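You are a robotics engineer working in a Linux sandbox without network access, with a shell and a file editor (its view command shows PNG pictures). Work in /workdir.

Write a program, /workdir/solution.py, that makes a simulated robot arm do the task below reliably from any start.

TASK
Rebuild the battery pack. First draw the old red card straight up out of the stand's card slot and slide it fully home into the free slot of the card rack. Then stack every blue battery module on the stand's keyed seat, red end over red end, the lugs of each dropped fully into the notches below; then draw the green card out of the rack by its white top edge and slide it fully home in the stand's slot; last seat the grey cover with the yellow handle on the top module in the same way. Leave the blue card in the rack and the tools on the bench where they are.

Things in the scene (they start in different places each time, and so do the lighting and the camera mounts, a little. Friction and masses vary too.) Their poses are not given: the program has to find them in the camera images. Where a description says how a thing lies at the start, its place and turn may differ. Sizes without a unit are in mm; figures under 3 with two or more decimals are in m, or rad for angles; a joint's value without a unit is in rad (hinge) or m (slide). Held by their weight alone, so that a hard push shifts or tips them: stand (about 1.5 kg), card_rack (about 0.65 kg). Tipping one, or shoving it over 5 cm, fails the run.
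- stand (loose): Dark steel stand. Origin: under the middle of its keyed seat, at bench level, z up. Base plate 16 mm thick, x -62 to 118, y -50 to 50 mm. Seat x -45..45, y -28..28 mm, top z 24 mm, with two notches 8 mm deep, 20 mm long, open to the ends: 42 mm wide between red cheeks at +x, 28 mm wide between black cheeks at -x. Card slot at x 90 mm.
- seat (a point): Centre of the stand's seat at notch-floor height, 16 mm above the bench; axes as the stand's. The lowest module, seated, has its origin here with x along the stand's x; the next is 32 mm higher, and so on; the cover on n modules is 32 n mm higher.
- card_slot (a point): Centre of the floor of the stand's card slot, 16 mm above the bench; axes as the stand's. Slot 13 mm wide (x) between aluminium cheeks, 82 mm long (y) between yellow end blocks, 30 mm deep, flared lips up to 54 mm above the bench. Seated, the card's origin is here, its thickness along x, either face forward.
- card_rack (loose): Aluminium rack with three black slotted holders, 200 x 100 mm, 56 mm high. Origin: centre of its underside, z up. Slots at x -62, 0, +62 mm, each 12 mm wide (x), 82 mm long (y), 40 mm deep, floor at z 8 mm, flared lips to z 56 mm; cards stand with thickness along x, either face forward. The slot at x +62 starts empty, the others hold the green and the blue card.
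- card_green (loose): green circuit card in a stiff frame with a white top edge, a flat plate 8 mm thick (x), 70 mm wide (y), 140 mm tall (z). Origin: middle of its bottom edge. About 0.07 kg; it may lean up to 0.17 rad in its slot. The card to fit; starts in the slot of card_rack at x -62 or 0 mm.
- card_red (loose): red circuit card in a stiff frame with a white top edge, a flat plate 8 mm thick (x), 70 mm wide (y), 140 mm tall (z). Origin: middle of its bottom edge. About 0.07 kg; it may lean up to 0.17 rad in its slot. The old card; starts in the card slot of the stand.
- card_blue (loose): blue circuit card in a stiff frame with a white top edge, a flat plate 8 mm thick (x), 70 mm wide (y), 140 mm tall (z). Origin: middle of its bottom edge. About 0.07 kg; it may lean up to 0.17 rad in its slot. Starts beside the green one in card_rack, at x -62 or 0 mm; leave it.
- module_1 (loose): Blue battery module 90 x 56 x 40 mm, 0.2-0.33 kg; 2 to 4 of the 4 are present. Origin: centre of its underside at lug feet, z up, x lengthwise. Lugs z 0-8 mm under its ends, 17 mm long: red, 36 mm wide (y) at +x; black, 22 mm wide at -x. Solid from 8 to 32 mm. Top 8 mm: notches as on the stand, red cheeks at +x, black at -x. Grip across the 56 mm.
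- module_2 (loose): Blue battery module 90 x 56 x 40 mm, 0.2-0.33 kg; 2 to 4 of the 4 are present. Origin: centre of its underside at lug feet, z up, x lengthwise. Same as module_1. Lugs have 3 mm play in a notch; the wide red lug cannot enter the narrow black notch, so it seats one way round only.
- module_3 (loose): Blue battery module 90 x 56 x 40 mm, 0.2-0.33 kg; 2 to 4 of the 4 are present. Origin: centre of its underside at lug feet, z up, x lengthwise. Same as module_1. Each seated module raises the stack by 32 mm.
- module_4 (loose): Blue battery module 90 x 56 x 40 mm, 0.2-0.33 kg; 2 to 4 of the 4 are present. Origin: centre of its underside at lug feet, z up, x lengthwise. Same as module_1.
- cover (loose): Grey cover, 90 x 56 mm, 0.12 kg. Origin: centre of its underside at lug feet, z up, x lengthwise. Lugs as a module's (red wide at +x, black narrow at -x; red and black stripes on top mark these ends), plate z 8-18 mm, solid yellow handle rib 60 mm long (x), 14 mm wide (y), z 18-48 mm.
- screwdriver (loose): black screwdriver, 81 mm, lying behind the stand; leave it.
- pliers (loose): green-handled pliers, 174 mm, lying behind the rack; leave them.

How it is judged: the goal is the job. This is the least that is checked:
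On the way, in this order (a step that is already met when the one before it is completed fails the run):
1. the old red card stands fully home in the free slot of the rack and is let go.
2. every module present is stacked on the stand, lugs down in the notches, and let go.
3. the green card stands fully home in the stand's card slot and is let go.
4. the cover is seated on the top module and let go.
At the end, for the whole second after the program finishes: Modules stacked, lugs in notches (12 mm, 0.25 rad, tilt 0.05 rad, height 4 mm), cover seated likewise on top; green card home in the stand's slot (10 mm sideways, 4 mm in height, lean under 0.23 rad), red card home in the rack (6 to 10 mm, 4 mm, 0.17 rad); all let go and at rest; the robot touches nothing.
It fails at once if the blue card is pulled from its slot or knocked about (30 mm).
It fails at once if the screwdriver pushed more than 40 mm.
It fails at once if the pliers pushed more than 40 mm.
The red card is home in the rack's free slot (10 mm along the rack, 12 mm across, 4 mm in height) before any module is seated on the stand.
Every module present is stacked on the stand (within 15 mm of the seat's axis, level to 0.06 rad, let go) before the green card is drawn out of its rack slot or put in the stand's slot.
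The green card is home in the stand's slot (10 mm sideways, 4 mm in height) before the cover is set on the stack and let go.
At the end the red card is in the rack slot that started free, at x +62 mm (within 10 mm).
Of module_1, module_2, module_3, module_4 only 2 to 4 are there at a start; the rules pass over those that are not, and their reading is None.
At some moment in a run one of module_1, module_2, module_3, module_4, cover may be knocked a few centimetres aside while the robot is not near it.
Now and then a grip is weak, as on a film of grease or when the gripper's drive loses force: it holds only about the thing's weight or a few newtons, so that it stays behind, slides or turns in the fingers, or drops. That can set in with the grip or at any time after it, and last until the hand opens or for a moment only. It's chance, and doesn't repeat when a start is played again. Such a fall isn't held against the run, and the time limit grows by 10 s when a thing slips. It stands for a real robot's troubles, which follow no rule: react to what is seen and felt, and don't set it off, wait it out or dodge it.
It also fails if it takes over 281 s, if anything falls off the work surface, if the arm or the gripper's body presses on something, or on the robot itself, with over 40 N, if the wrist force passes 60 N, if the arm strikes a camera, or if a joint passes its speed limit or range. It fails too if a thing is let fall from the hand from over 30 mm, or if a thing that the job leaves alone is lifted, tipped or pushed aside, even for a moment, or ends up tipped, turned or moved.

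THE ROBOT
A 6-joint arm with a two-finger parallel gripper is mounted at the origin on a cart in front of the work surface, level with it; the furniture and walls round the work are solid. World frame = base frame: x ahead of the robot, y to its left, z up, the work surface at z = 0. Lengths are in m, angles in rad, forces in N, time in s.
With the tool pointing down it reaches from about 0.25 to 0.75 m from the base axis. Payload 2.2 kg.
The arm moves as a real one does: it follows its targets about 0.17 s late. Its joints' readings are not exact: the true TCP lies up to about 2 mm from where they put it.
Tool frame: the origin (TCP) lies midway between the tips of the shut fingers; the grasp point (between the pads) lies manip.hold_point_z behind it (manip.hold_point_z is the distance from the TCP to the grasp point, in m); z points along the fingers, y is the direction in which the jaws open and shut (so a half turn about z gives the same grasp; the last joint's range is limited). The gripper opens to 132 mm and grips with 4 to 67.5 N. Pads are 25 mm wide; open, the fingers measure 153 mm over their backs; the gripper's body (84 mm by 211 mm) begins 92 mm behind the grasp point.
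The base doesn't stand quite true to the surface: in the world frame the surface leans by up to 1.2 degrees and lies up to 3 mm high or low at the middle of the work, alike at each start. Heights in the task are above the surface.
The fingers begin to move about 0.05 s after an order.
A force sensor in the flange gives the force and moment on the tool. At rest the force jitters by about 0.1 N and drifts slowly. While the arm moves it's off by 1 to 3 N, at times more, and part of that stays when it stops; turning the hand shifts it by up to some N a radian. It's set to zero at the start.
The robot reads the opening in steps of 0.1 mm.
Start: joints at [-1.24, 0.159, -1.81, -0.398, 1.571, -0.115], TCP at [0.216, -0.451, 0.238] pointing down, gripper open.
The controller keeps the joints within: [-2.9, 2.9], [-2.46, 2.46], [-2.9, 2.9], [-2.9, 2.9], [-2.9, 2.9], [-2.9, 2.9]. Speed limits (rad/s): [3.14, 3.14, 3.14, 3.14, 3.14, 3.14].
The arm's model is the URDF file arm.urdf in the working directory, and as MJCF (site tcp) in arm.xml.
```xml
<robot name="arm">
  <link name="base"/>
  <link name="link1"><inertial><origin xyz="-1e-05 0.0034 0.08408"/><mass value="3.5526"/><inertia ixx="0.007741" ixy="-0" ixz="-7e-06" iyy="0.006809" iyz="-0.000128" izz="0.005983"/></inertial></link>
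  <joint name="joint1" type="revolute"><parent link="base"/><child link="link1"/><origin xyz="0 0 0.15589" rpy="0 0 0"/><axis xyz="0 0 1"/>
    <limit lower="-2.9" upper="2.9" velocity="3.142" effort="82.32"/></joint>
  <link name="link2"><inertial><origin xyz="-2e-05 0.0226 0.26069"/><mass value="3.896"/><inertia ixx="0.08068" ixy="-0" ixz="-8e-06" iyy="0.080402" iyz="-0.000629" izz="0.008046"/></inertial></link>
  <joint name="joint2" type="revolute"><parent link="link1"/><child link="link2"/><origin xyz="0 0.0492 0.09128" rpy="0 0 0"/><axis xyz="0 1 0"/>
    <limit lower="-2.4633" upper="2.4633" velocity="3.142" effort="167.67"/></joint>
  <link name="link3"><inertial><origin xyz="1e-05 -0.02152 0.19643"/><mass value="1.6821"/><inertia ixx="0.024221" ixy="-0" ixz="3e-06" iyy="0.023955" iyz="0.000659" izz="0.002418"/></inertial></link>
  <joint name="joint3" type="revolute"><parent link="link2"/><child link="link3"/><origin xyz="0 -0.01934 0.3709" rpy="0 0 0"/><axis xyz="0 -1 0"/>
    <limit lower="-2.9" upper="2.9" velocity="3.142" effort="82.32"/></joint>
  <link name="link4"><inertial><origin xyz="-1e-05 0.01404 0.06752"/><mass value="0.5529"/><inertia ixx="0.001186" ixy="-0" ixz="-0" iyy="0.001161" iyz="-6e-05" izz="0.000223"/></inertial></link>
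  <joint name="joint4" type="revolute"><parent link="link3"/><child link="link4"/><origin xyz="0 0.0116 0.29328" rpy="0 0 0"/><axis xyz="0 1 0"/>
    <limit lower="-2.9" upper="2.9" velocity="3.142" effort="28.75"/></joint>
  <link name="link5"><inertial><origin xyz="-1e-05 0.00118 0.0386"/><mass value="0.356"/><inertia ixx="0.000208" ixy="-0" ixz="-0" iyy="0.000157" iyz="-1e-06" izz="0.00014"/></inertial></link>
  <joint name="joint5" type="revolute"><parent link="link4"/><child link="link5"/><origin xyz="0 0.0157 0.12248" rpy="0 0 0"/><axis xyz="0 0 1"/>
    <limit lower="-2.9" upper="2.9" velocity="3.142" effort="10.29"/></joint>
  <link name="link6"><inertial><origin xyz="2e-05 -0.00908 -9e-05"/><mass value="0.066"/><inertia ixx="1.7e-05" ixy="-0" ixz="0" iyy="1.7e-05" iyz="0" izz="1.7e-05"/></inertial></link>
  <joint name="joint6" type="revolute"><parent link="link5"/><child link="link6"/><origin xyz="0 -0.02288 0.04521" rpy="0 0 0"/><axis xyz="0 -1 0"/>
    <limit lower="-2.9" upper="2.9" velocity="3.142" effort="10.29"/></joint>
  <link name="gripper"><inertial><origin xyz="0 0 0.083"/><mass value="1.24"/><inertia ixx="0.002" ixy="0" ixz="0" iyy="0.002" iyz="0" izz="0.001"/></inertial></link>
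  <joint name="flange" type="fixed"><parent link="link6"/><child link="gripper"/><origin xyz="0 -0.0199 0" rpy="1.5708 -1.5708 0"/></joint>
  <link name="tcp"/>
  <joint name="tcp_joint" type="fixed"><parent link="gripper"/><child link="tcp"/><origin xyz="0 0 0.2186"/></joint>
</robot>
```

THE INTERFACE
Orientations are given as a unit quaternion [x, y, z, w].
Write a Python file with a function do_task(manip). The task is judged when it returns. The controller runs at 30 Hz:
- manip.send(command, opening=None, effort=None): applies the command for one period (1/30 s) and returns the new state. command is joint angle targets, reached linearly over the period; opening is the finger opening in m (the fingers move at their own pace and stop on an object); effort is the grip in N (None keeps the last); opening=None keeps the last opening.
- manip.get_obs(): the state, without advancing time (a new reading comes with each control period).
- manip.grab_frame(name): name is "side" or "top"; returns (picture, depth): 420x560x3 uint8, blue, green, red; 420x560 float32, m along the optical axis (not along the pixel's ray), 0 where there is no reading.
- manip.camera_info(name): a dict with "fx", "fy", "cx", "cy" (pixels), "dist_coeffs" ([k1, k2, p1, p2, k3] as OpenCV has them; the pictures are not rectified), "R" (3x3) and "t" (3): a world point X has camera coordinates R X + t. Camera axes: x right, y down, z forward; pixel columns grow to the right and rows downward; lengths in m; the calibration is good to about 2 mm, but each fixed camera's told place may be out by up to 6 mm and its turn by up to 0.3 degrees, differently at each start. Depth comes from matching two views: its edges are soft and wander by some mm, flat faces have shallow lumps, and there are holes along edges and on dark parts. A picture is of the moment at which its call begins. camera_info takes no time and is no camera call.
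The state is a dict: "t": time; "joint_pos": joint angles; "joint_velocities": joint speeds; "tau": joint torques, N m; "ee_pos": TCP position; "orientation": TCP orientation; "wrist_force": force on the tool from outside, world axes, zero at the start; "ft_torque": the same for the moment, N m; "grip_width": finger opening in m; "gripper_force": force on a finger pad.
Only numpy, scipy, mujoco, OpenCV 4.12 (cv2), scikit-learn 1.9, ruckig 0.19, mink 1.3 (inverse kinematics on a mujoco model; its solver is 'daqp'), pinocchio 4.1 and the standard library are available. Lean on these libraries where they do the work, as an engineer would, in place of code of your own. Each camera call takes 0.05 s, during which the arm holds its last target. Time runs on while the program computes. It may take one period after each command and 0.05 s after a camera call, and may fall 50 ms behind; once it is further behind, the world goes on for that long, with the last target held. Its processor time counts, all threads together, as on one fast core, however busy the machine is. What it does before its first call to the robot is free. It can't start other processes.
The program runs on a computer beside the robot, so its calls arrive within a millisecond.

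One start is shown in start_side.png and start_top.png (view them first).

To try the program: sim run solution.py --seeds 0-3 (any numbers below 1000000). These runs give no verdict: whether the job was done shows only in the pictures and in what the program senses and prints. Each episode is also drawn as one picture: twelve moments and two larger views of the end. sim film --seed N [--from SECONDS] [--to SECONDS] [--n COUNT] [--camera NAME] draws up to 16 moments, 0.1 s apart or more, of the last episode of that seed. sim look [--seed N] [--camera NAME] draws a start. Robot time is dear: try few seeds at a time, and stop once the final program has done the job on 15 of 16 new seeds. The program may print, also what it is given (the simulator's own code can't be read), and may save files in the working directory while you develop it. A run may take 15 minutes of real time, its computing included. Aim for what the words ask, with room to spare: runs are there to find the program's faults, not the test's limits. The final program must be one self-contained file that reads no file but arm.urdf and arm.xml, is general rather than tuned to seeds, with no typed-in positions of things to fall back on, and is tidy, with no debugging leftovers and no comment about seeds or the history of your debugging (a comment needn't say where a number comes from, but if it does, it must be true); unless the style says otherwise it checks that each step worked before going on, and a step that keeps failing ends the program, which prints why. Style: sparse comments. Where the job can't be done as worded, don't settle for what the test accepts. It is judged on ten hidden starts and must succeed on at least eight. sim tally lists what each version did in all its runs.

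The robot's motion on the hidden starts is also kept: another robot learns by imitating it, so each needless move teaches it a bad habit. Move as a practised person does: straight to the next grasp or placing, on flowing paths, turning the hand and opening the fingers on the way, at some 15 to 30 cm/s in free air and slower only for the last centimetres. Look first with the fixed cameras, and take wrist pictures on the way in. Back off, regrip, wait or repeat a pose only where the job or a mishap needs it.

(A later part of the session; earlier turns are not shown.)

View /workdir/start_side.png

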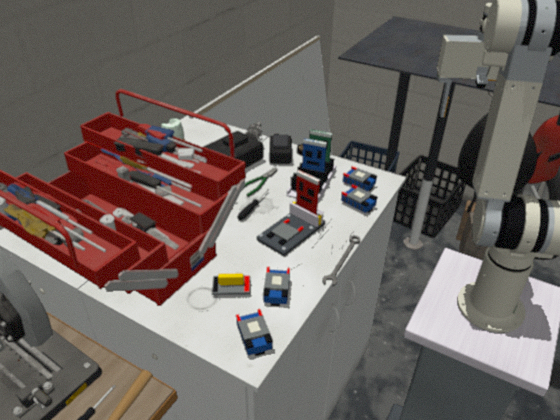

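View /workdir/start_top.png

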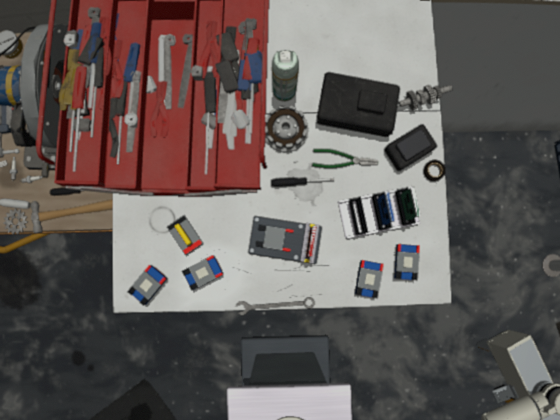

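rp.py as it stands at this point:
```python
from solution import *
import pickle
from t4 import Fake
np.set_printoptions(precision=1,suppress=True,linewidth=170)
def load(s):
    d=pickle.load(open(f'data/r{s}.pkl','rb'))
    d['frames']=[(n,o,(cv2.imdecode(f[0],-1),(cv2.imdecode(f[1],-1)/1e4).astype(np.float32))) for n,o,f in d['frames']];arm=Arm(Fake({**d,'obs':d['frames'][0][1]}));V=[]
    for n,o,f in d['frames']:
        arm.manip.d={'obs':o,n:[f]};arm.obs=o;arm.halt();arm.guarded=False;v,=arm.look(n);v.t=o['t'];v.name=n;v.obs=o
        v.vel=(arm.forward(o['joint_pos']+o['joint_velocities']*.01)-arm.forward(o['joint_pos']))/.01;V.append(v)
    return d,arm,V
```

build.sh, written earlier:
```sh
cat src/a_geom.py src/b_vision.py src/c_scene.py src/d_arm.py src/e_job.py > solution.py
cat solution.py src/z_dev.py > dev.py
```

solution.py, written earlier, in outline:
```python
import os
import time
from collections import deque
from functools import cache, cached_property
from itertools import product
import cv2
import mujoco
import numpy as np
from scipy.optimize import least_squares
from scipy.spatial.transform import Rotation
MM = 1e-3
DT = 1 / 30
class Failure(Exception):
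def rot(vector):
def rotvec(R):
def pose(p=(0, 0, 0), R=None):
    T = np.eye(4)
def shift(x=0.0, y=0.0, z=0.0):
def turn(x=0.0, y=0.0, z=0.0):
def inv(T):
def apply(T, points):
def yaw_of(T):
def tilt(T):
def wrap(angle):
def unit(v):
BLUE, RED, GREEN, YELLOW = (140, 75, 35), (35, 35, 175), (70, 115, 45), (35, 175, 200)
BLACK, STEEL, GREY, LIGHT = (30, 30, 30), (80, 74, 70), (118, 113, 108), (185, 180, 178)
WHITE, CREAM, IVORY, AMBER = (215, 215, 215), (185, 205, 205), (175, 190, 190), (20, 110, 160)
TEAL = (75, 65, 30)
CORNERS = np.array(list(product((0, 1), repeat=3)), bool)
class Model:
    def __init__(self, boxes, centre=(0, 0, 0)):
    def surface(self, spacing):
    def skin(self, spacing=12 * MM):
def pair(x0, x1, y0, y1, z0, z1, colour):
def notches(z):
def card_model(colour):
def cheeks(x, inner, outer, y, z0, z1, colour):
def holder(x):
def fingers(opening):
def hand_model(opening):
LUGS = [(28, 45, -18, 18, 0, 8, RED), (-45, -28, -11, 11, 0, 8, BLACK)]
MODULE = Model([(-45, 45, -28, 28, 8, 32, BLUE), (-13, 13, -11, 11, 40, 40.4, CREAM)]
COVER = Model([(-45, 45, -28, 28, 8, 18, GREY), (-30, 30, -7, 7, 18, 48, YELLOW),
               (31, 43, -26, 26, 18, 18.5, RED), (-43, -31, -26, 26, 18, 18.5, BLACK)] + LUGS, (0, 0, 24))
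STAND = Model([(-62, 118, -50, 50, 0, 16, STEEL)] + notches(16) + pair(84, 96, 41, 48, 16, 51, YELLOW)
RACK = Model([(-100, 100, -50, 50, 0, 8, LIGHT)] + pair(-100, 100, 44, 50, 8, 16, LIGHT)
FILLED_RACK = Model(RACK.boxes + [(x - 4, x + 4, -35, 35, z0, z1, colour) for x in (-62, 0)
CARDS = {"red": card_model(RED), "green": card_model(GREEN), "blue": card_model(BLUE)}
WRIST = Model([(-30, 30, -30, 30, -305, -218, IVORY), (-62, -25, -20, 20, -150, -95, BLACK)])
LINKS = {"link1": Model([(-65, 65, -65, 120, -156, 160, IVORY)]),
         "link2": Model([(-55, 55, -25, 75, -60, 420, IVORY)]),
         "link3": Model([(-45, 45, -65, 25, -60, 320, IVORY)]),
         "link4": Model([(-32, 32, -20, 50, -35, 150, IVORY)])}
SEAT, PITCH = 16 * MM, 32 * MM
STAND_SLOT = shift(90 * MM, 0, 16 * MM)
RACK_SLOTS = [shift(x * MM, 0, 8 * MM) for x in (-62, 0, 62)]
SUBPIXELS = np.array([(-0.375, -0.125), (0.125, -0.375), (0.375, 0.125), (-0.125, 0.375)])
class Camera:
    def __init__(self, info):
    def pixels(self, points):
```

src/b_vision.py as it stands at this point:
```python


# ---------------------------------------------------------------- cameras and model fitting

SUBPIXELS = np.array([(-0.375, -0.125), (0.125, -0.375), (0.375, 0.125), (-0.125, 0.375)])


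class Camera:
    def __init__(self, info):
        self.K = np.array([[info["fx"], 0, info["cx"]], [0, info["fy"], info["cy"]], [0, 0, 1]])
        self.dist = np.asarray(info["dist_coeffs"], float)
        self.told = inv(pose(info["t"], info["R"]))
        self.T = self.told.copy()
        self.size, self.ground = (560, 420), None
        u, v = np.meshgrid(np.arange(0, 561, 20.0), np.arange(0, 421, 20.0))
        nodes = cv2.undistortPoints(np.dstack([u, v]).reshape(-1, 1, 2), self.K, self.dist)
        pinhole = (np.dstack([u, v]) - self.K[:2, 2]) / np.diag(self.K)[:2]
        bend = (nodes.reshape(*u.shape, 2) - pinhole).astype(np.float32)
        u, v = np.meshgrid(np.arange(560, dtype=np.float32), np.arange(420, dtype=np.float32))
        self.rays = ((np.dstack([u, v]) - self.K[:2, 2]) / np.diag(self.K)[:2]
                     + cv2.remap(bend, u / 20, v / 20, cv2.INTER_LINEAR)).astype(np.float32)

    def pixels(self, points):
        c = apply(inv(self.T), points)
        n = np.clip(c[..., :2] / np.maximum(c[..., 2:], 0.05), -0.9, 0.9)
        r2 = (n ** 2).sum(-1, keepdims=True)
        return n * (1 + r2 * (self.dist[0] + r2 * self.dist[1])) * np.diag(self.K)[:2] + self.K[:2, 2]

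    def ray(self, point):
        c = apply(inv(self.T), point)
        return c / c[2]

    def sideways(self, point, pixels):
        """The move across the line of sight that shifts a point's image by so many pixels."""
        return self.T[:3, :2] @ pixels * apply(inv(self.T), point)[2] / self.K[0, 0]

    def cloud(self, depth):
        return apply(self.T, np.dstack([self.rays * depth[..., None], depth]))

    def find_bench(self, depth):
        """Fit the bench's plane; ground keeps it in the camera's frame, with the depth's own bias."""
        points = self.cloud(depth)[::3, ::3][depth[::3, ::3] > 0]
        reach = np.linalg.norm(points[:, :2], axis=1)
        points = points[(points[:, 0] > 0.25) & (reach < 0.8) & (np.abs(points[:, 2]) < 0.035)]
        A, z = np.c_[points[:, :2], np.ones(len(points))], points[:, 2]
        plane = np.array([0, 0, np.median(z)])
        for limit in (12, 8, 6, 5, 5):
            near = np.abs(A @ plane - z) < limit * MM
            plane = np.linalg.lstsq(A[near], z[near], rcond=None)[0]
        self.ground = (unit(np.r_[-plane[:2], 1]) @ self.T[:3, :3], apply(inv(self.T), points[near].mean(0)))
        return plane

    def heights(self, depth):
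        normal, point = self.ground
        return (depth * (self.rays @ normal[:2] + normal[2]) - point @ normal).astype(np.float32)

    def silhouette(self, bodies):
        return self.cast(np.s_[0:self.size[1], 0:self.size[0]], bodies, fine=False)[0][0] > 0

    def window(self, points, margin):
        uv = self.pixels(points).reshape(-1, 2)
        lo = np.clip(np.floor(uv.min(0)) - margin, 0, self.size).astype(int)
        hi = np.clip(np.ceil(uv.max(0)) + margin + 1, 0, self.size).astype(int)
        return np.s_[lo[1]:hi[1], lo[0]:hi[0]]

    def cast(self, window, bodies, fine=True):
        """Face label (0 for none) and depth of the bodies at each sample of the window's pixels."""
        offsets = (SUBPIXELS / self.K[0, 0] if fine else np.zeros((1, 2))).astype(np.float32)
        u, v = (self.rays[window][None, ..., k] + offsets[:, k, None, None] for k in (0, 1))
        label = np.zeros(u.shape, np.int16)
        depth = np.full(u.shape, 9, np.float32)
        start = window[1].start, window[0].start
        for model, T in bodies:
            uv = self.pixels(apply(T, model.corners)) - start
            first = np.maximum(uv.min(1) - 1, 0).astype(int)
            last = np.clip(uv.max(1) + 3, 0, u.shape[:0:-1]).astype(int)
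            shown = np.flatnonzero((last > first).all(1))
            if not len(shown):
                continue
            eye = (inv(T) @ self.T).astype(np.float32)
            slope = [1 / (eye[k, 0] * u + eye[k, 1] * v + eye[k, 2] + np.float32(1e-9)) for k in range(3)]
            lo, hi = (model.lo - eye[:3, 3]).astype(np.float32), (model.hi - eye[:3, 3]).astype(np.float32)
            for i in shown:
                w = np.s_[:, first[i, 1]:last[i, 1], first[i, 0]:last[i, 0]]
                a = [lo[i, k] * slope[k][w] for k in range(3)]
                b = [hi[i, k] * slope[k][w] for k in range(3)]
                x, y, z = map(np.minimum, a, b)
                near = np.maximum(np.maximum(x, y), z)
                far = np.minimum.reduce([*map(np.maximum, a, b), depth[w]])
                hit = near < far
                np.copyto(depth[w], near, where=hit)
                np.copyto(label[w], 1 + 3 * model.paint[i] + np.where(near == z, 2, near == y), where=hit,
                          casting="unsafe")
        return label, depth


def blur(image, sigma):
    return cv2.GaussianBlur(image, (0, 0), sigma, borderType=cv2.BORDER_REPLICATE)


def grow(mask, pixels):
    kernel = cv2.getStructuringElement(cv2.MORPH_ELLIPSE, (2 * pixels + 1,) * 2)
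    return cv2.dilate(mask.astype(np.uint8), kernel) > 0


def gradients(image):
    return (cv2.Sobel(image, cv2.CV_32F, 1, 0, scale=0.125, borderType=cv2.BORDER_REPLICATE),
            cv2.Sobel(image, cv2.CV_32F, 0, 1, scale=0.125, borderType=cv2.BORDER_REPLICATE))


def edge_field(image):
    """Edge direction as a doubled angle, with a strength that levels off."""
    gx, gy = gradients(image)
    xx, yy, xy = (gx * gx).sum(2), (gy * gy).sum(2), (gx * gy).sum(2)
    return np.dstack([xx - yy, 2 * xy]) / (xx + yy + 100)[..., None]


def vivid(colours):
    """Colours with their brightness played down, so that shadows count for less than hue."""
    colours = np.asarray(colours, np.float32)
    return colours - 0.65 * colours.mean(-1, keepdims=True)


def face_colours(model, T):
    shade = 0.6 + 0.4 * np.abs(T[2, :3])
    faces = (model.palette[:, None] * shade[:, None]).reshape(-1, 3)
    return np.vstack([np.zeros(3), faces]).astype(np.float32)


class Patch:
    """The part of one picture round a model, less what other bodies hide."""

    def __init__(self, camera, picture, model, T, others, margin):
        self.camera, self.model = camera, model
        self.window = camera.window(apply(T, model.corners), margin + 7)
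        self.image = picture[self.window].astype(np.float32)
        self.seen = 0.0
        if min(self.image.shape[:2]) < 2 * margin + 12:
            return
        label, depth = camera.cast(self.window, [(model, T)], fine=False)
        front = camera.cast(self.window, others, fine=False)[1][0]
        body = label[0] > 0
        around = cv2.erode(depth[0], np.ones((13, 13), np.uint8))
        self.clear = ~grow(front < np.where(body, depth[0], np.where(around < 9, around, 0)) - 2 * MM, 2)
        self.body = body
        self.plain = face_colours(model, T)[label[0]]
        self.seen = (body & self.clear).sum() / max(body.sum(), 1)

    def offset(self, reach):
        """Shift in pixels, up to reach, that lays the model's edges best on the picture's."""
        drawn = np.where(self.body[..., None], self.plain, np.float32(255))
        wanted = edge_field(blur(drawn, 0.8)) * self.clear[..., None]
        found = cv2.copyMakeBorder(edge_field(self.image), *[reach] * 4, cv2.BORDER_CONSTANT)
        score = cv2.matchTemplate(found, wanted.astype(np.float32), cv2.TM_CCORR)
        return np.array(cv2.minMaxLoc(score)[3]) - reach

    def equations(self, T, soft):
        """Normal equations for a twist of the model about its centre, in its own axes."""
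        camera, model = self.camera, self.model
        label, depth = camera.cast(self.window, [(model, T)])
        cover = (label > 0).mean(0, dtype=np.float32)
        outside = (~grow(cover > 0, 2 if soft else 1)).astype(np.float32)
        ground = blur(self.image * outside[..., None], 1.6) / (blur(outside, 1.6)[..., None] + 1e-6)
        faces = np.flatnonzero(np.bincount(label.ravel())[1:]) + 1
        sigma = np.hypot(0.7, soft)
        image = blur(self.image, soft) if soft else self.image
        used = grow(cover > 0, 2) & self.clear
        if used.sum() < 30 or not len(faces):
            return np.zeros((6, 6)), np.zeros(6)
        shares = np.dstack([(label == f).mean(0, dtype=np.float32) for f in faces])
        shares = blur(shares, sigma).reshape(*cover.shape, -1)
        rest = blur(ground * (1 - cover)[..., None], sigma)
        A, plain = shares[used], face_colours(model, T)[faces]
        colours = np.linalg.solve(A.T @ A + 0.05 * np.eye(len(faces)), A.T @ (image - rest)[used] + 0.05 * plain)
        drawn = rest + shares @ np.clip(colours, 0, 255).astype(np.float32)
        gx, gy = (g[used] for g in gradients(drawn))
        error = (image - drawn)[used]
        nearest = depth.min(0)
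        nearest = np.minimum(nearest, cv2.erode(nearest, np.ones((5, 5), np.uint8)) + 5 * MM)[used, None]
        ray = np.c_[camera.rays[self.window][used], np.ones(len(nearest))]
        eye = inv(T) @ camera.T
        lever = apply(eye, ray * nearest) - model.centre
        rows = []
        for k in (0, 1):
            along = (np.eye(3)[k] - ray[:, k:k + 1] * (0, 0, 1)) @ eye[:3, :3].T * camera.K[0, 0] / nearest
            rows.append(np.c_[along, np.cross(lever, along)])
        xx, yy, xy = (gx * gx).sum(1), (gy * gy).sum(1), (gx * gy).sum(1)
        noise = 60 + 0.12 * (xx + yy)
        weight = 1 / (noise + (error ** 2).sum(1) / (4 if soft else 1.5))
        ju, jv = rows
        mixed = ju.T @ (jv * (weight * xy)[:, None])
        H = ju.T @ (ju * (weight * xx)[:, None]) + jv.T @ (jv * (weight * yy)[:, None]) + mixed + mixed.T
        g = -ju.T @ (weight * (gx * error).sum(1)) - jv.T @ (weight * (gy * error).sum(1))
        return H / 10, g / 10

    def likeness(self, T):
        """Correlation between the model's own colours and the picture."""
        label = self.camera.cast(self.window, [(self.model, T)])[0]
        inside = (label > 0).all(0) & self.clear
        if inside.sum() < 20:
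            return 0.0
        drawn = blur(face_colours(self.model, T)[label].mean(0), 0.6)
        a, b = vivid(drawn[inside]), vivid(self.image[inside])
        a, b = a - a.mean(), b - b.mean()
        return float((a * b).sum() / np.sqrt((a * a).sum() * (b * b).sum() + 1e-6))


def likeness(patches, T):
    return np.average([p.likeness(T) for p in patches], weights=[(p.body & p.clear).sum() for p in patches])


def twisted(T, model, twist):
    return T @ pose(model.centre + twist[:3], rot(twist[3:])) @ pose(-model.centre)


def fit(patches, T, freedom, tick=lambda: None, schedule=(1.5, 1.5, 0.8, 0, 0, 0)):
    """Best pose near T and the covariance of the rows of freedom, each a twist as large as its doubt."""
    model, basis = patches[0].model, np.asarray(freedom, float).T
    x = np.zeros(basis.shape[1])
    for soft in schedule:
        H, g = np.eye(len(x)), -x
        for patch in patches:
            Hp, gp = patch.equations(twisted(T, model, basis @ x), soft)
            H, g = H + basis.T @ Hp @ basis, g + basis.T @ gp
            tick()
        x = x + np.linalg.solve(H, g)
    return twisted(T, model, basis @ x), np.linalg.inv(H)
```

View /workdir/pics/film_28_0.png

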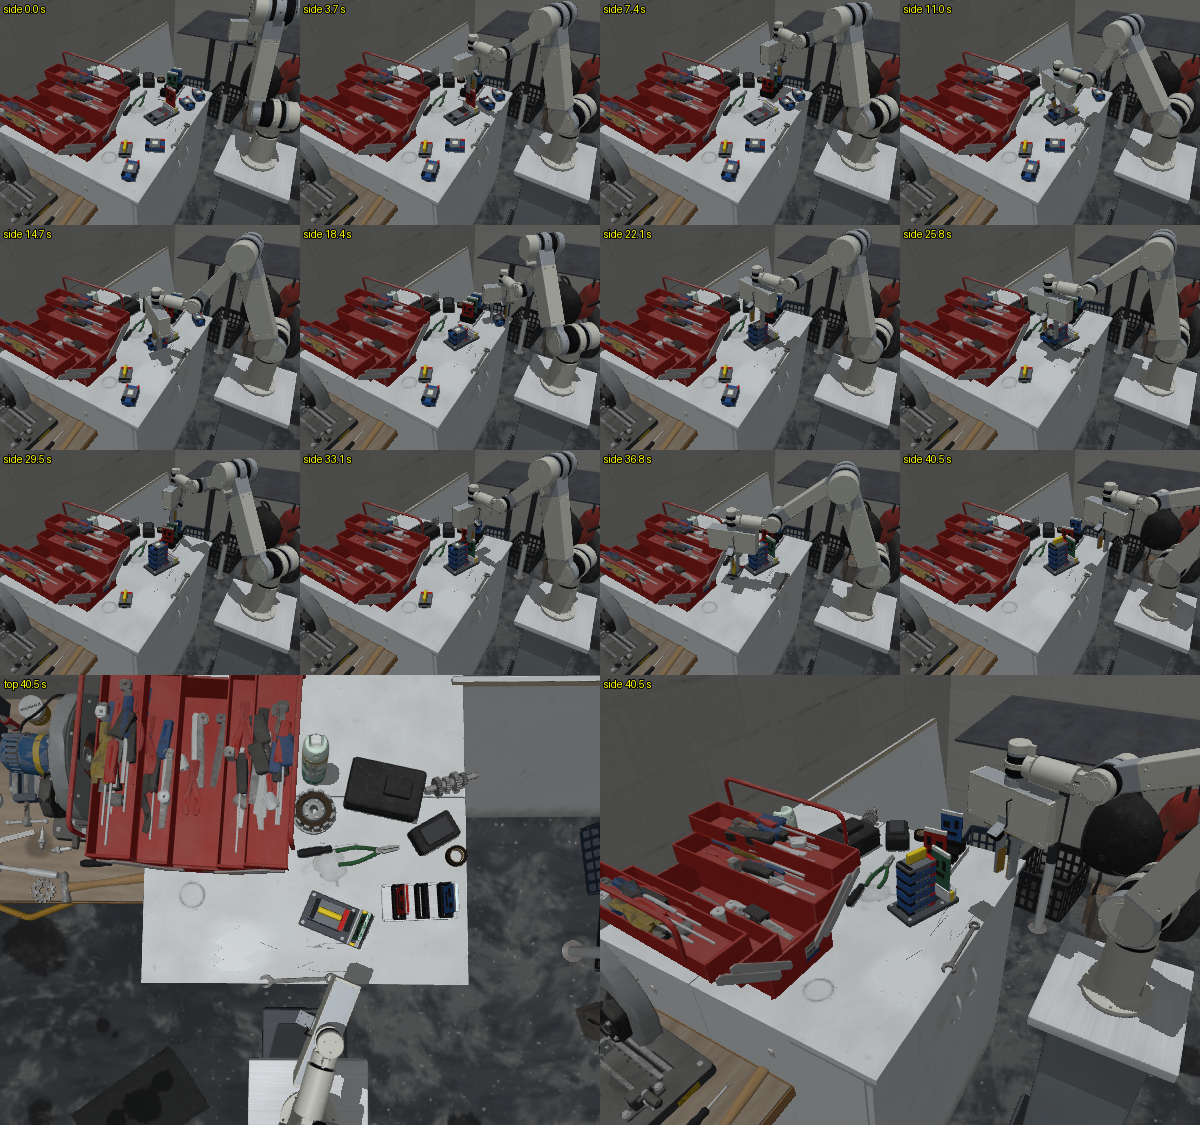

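```bash
cd /workdir; python - <<'E'
s=open('src/b_vision.py').read()
s=s.replace('''        drawn = rest + shares @ np.clip(colours, 0, 255).astype(np.float32)
''','''        drawn = shares @ np.clip(colours, 0, 255).astype(np.float32)
        if GS:
            gx, gy = gradients(rest + drawn)
            flat = used * shares.sum(2) ** 4 / (1 + (gx * gx + gy * gy).sum(2) / GC)
            lit = blur(flat * (drawn * (image - rest)).sum(2), GS + soft) + GR
            drawn *= (lit / (blur(flat * (drawn * drawn).sum(2), GS + soft) + GR))[..., None]
        drawn += rest
''').replace("SUBPIXELS =","GS, GC, GR = 1.5, 100, 100\nSUBPIXELS =")
open('src/b_vision.py','w').write(s)
E
sh build.sh; cat > t10.py <<'E'
from rp import *
import solution as S
cases=[];ref=[]
for seed in (4,5,6,7):
    d,arm,V=load(seed);sc=Scene(V[:2],lambda:0)
    if seed==6: H=sc.height_map(.003);cv2.imwrite('b.png',cv2.resize(cv2.applyColorMap(((H[::-1,::-1]+.01)/.25*255).clip(0,255).astype(np.uint8),cv2.COLORMAP_TURBO),None,fx=3,fy=3,interpolation=0))
    for th in sc.modules+[sc.cover]:
        for k in (0,1): ref.append((Patch(V[k].camera,V[k].picture,th.model,th.T,V[k].robot+sc.bodies(th),3),th.T,k,len(ref)))
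        for v in V[2:]:
            k=int(v.name=='side');p=Patch(v.camera,v.picture,th.model,th.T,v.robot+sc.bodies(th),3)
            if p.seen>.4 and .7<p.likeness(th.T)<ref[-2+k][0].likeness(th.T)-.015 and v.obs['gripper_force']<1 and np.linalg.norm(v.hand[:3,3]-th.T[:3,3])>.06: cases.append((p,th.T,k,len(ref)-2+k))
print(len(cases))
rng=np.random.default_rng(0)
for S.GS,S.GC,S.GR in ((0,0,0),(1.5,100,100),(1,100,100),(2.5,100,100),(1.5,30,30),(1.5,400,100),(1.5,100,1000),(1,30,30),(.7,30,30)):
    R=[fit([p],T,ON_BENCH)[0] for p,T,k,_ in ref];E=[[],[]]
    for p,T,k,i in cases:
        e=inv(R[i])@fit([p],T@shift(*rng.normal(size=2)*.0015)@turn(z=rng.normal()*.02),ON_BENCH)[0];E[k].append([np.hypot(*e[:2,3])*1e3,abs(yaw_of(e))*100])
    dd=np.array([np.r_[(inv(a)@b)[:2,3]*1e3,yaw_of(inv(a)@b)*100] for a,b in zip(R[::2],R[1::2])])
    with np.printoptions(precision=2): print(S.GS,S.GC,S.GR,[(len(e),np.mean(e,0),np.max(e,0)) for e in E],dd.std(0))
E
OMP_NUM_THREADS=1 python t10.py 2>&1 | sed 's/array//g'
```

View /workdir/b.png

View /workdir/pics/film_32_7.png

```text
26
0 0 0 [(4, ([0.64, 0.52]), ([1.4 , 0.89])), (22, ([1.29, 0.91]), ([4.21, 3.91]))] [0.33 0.51 1.35]
1.5 100 100 [(4, ([0.17, 0.35]), ([0.34, 0.82])), (22, ([0.76, 1.01]), ([1.73, 3.25]))] [0.41 0.49 1.34]
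1 100 100 [(4, ([0.32, 0.32]), ([0.86, 0.45])), (22, ([1.05, 1.09]), ([3.12, 3.64]))] [0.42 0.49 1.34]
2.5 100 100 [(4, ([0.28, 0.42]), ([0.49, 0.93])), (22, ([0.95, 1.38]), ([3.48, 7.51]))] [0.38 0.5  1.33]
1.5 30 30 [(4, ([0.21, 0.34]), ([0.41, 0.78])), (22, ([0.75, 1.03]), ([2.06, 2.89]))] [0.4  0.48 1.32]
1.5 400 100 [(4, ([0.16, 0.4 ]), ([0.36, 0.58])), (22, ([0.88, 1.08]), ([2.08, 4.58]))] [0.41 0.51 1.35]
1.5 100 1000 [(4, ([0.18, 0.26]), ([0.43, 0.36])), (22, ([0.72, 0.93]), ([1.42, 3.03]))] [0.4  0.49 1.34]
1 30 30 [(4, ([0.22, 0.43]), ([0.5 , 0.76])), (22, ([0.69, 1.11]), ([2.22, 3.17]))] [0.42 0.48 1.33]
0.7 30 30 [(4, ([0.36, 0.33]), ([0.89, 0.62])), (22, ([0.82, 1.16]), ([3.13, 4.03]))] [0.43 0.49 1.37]
```

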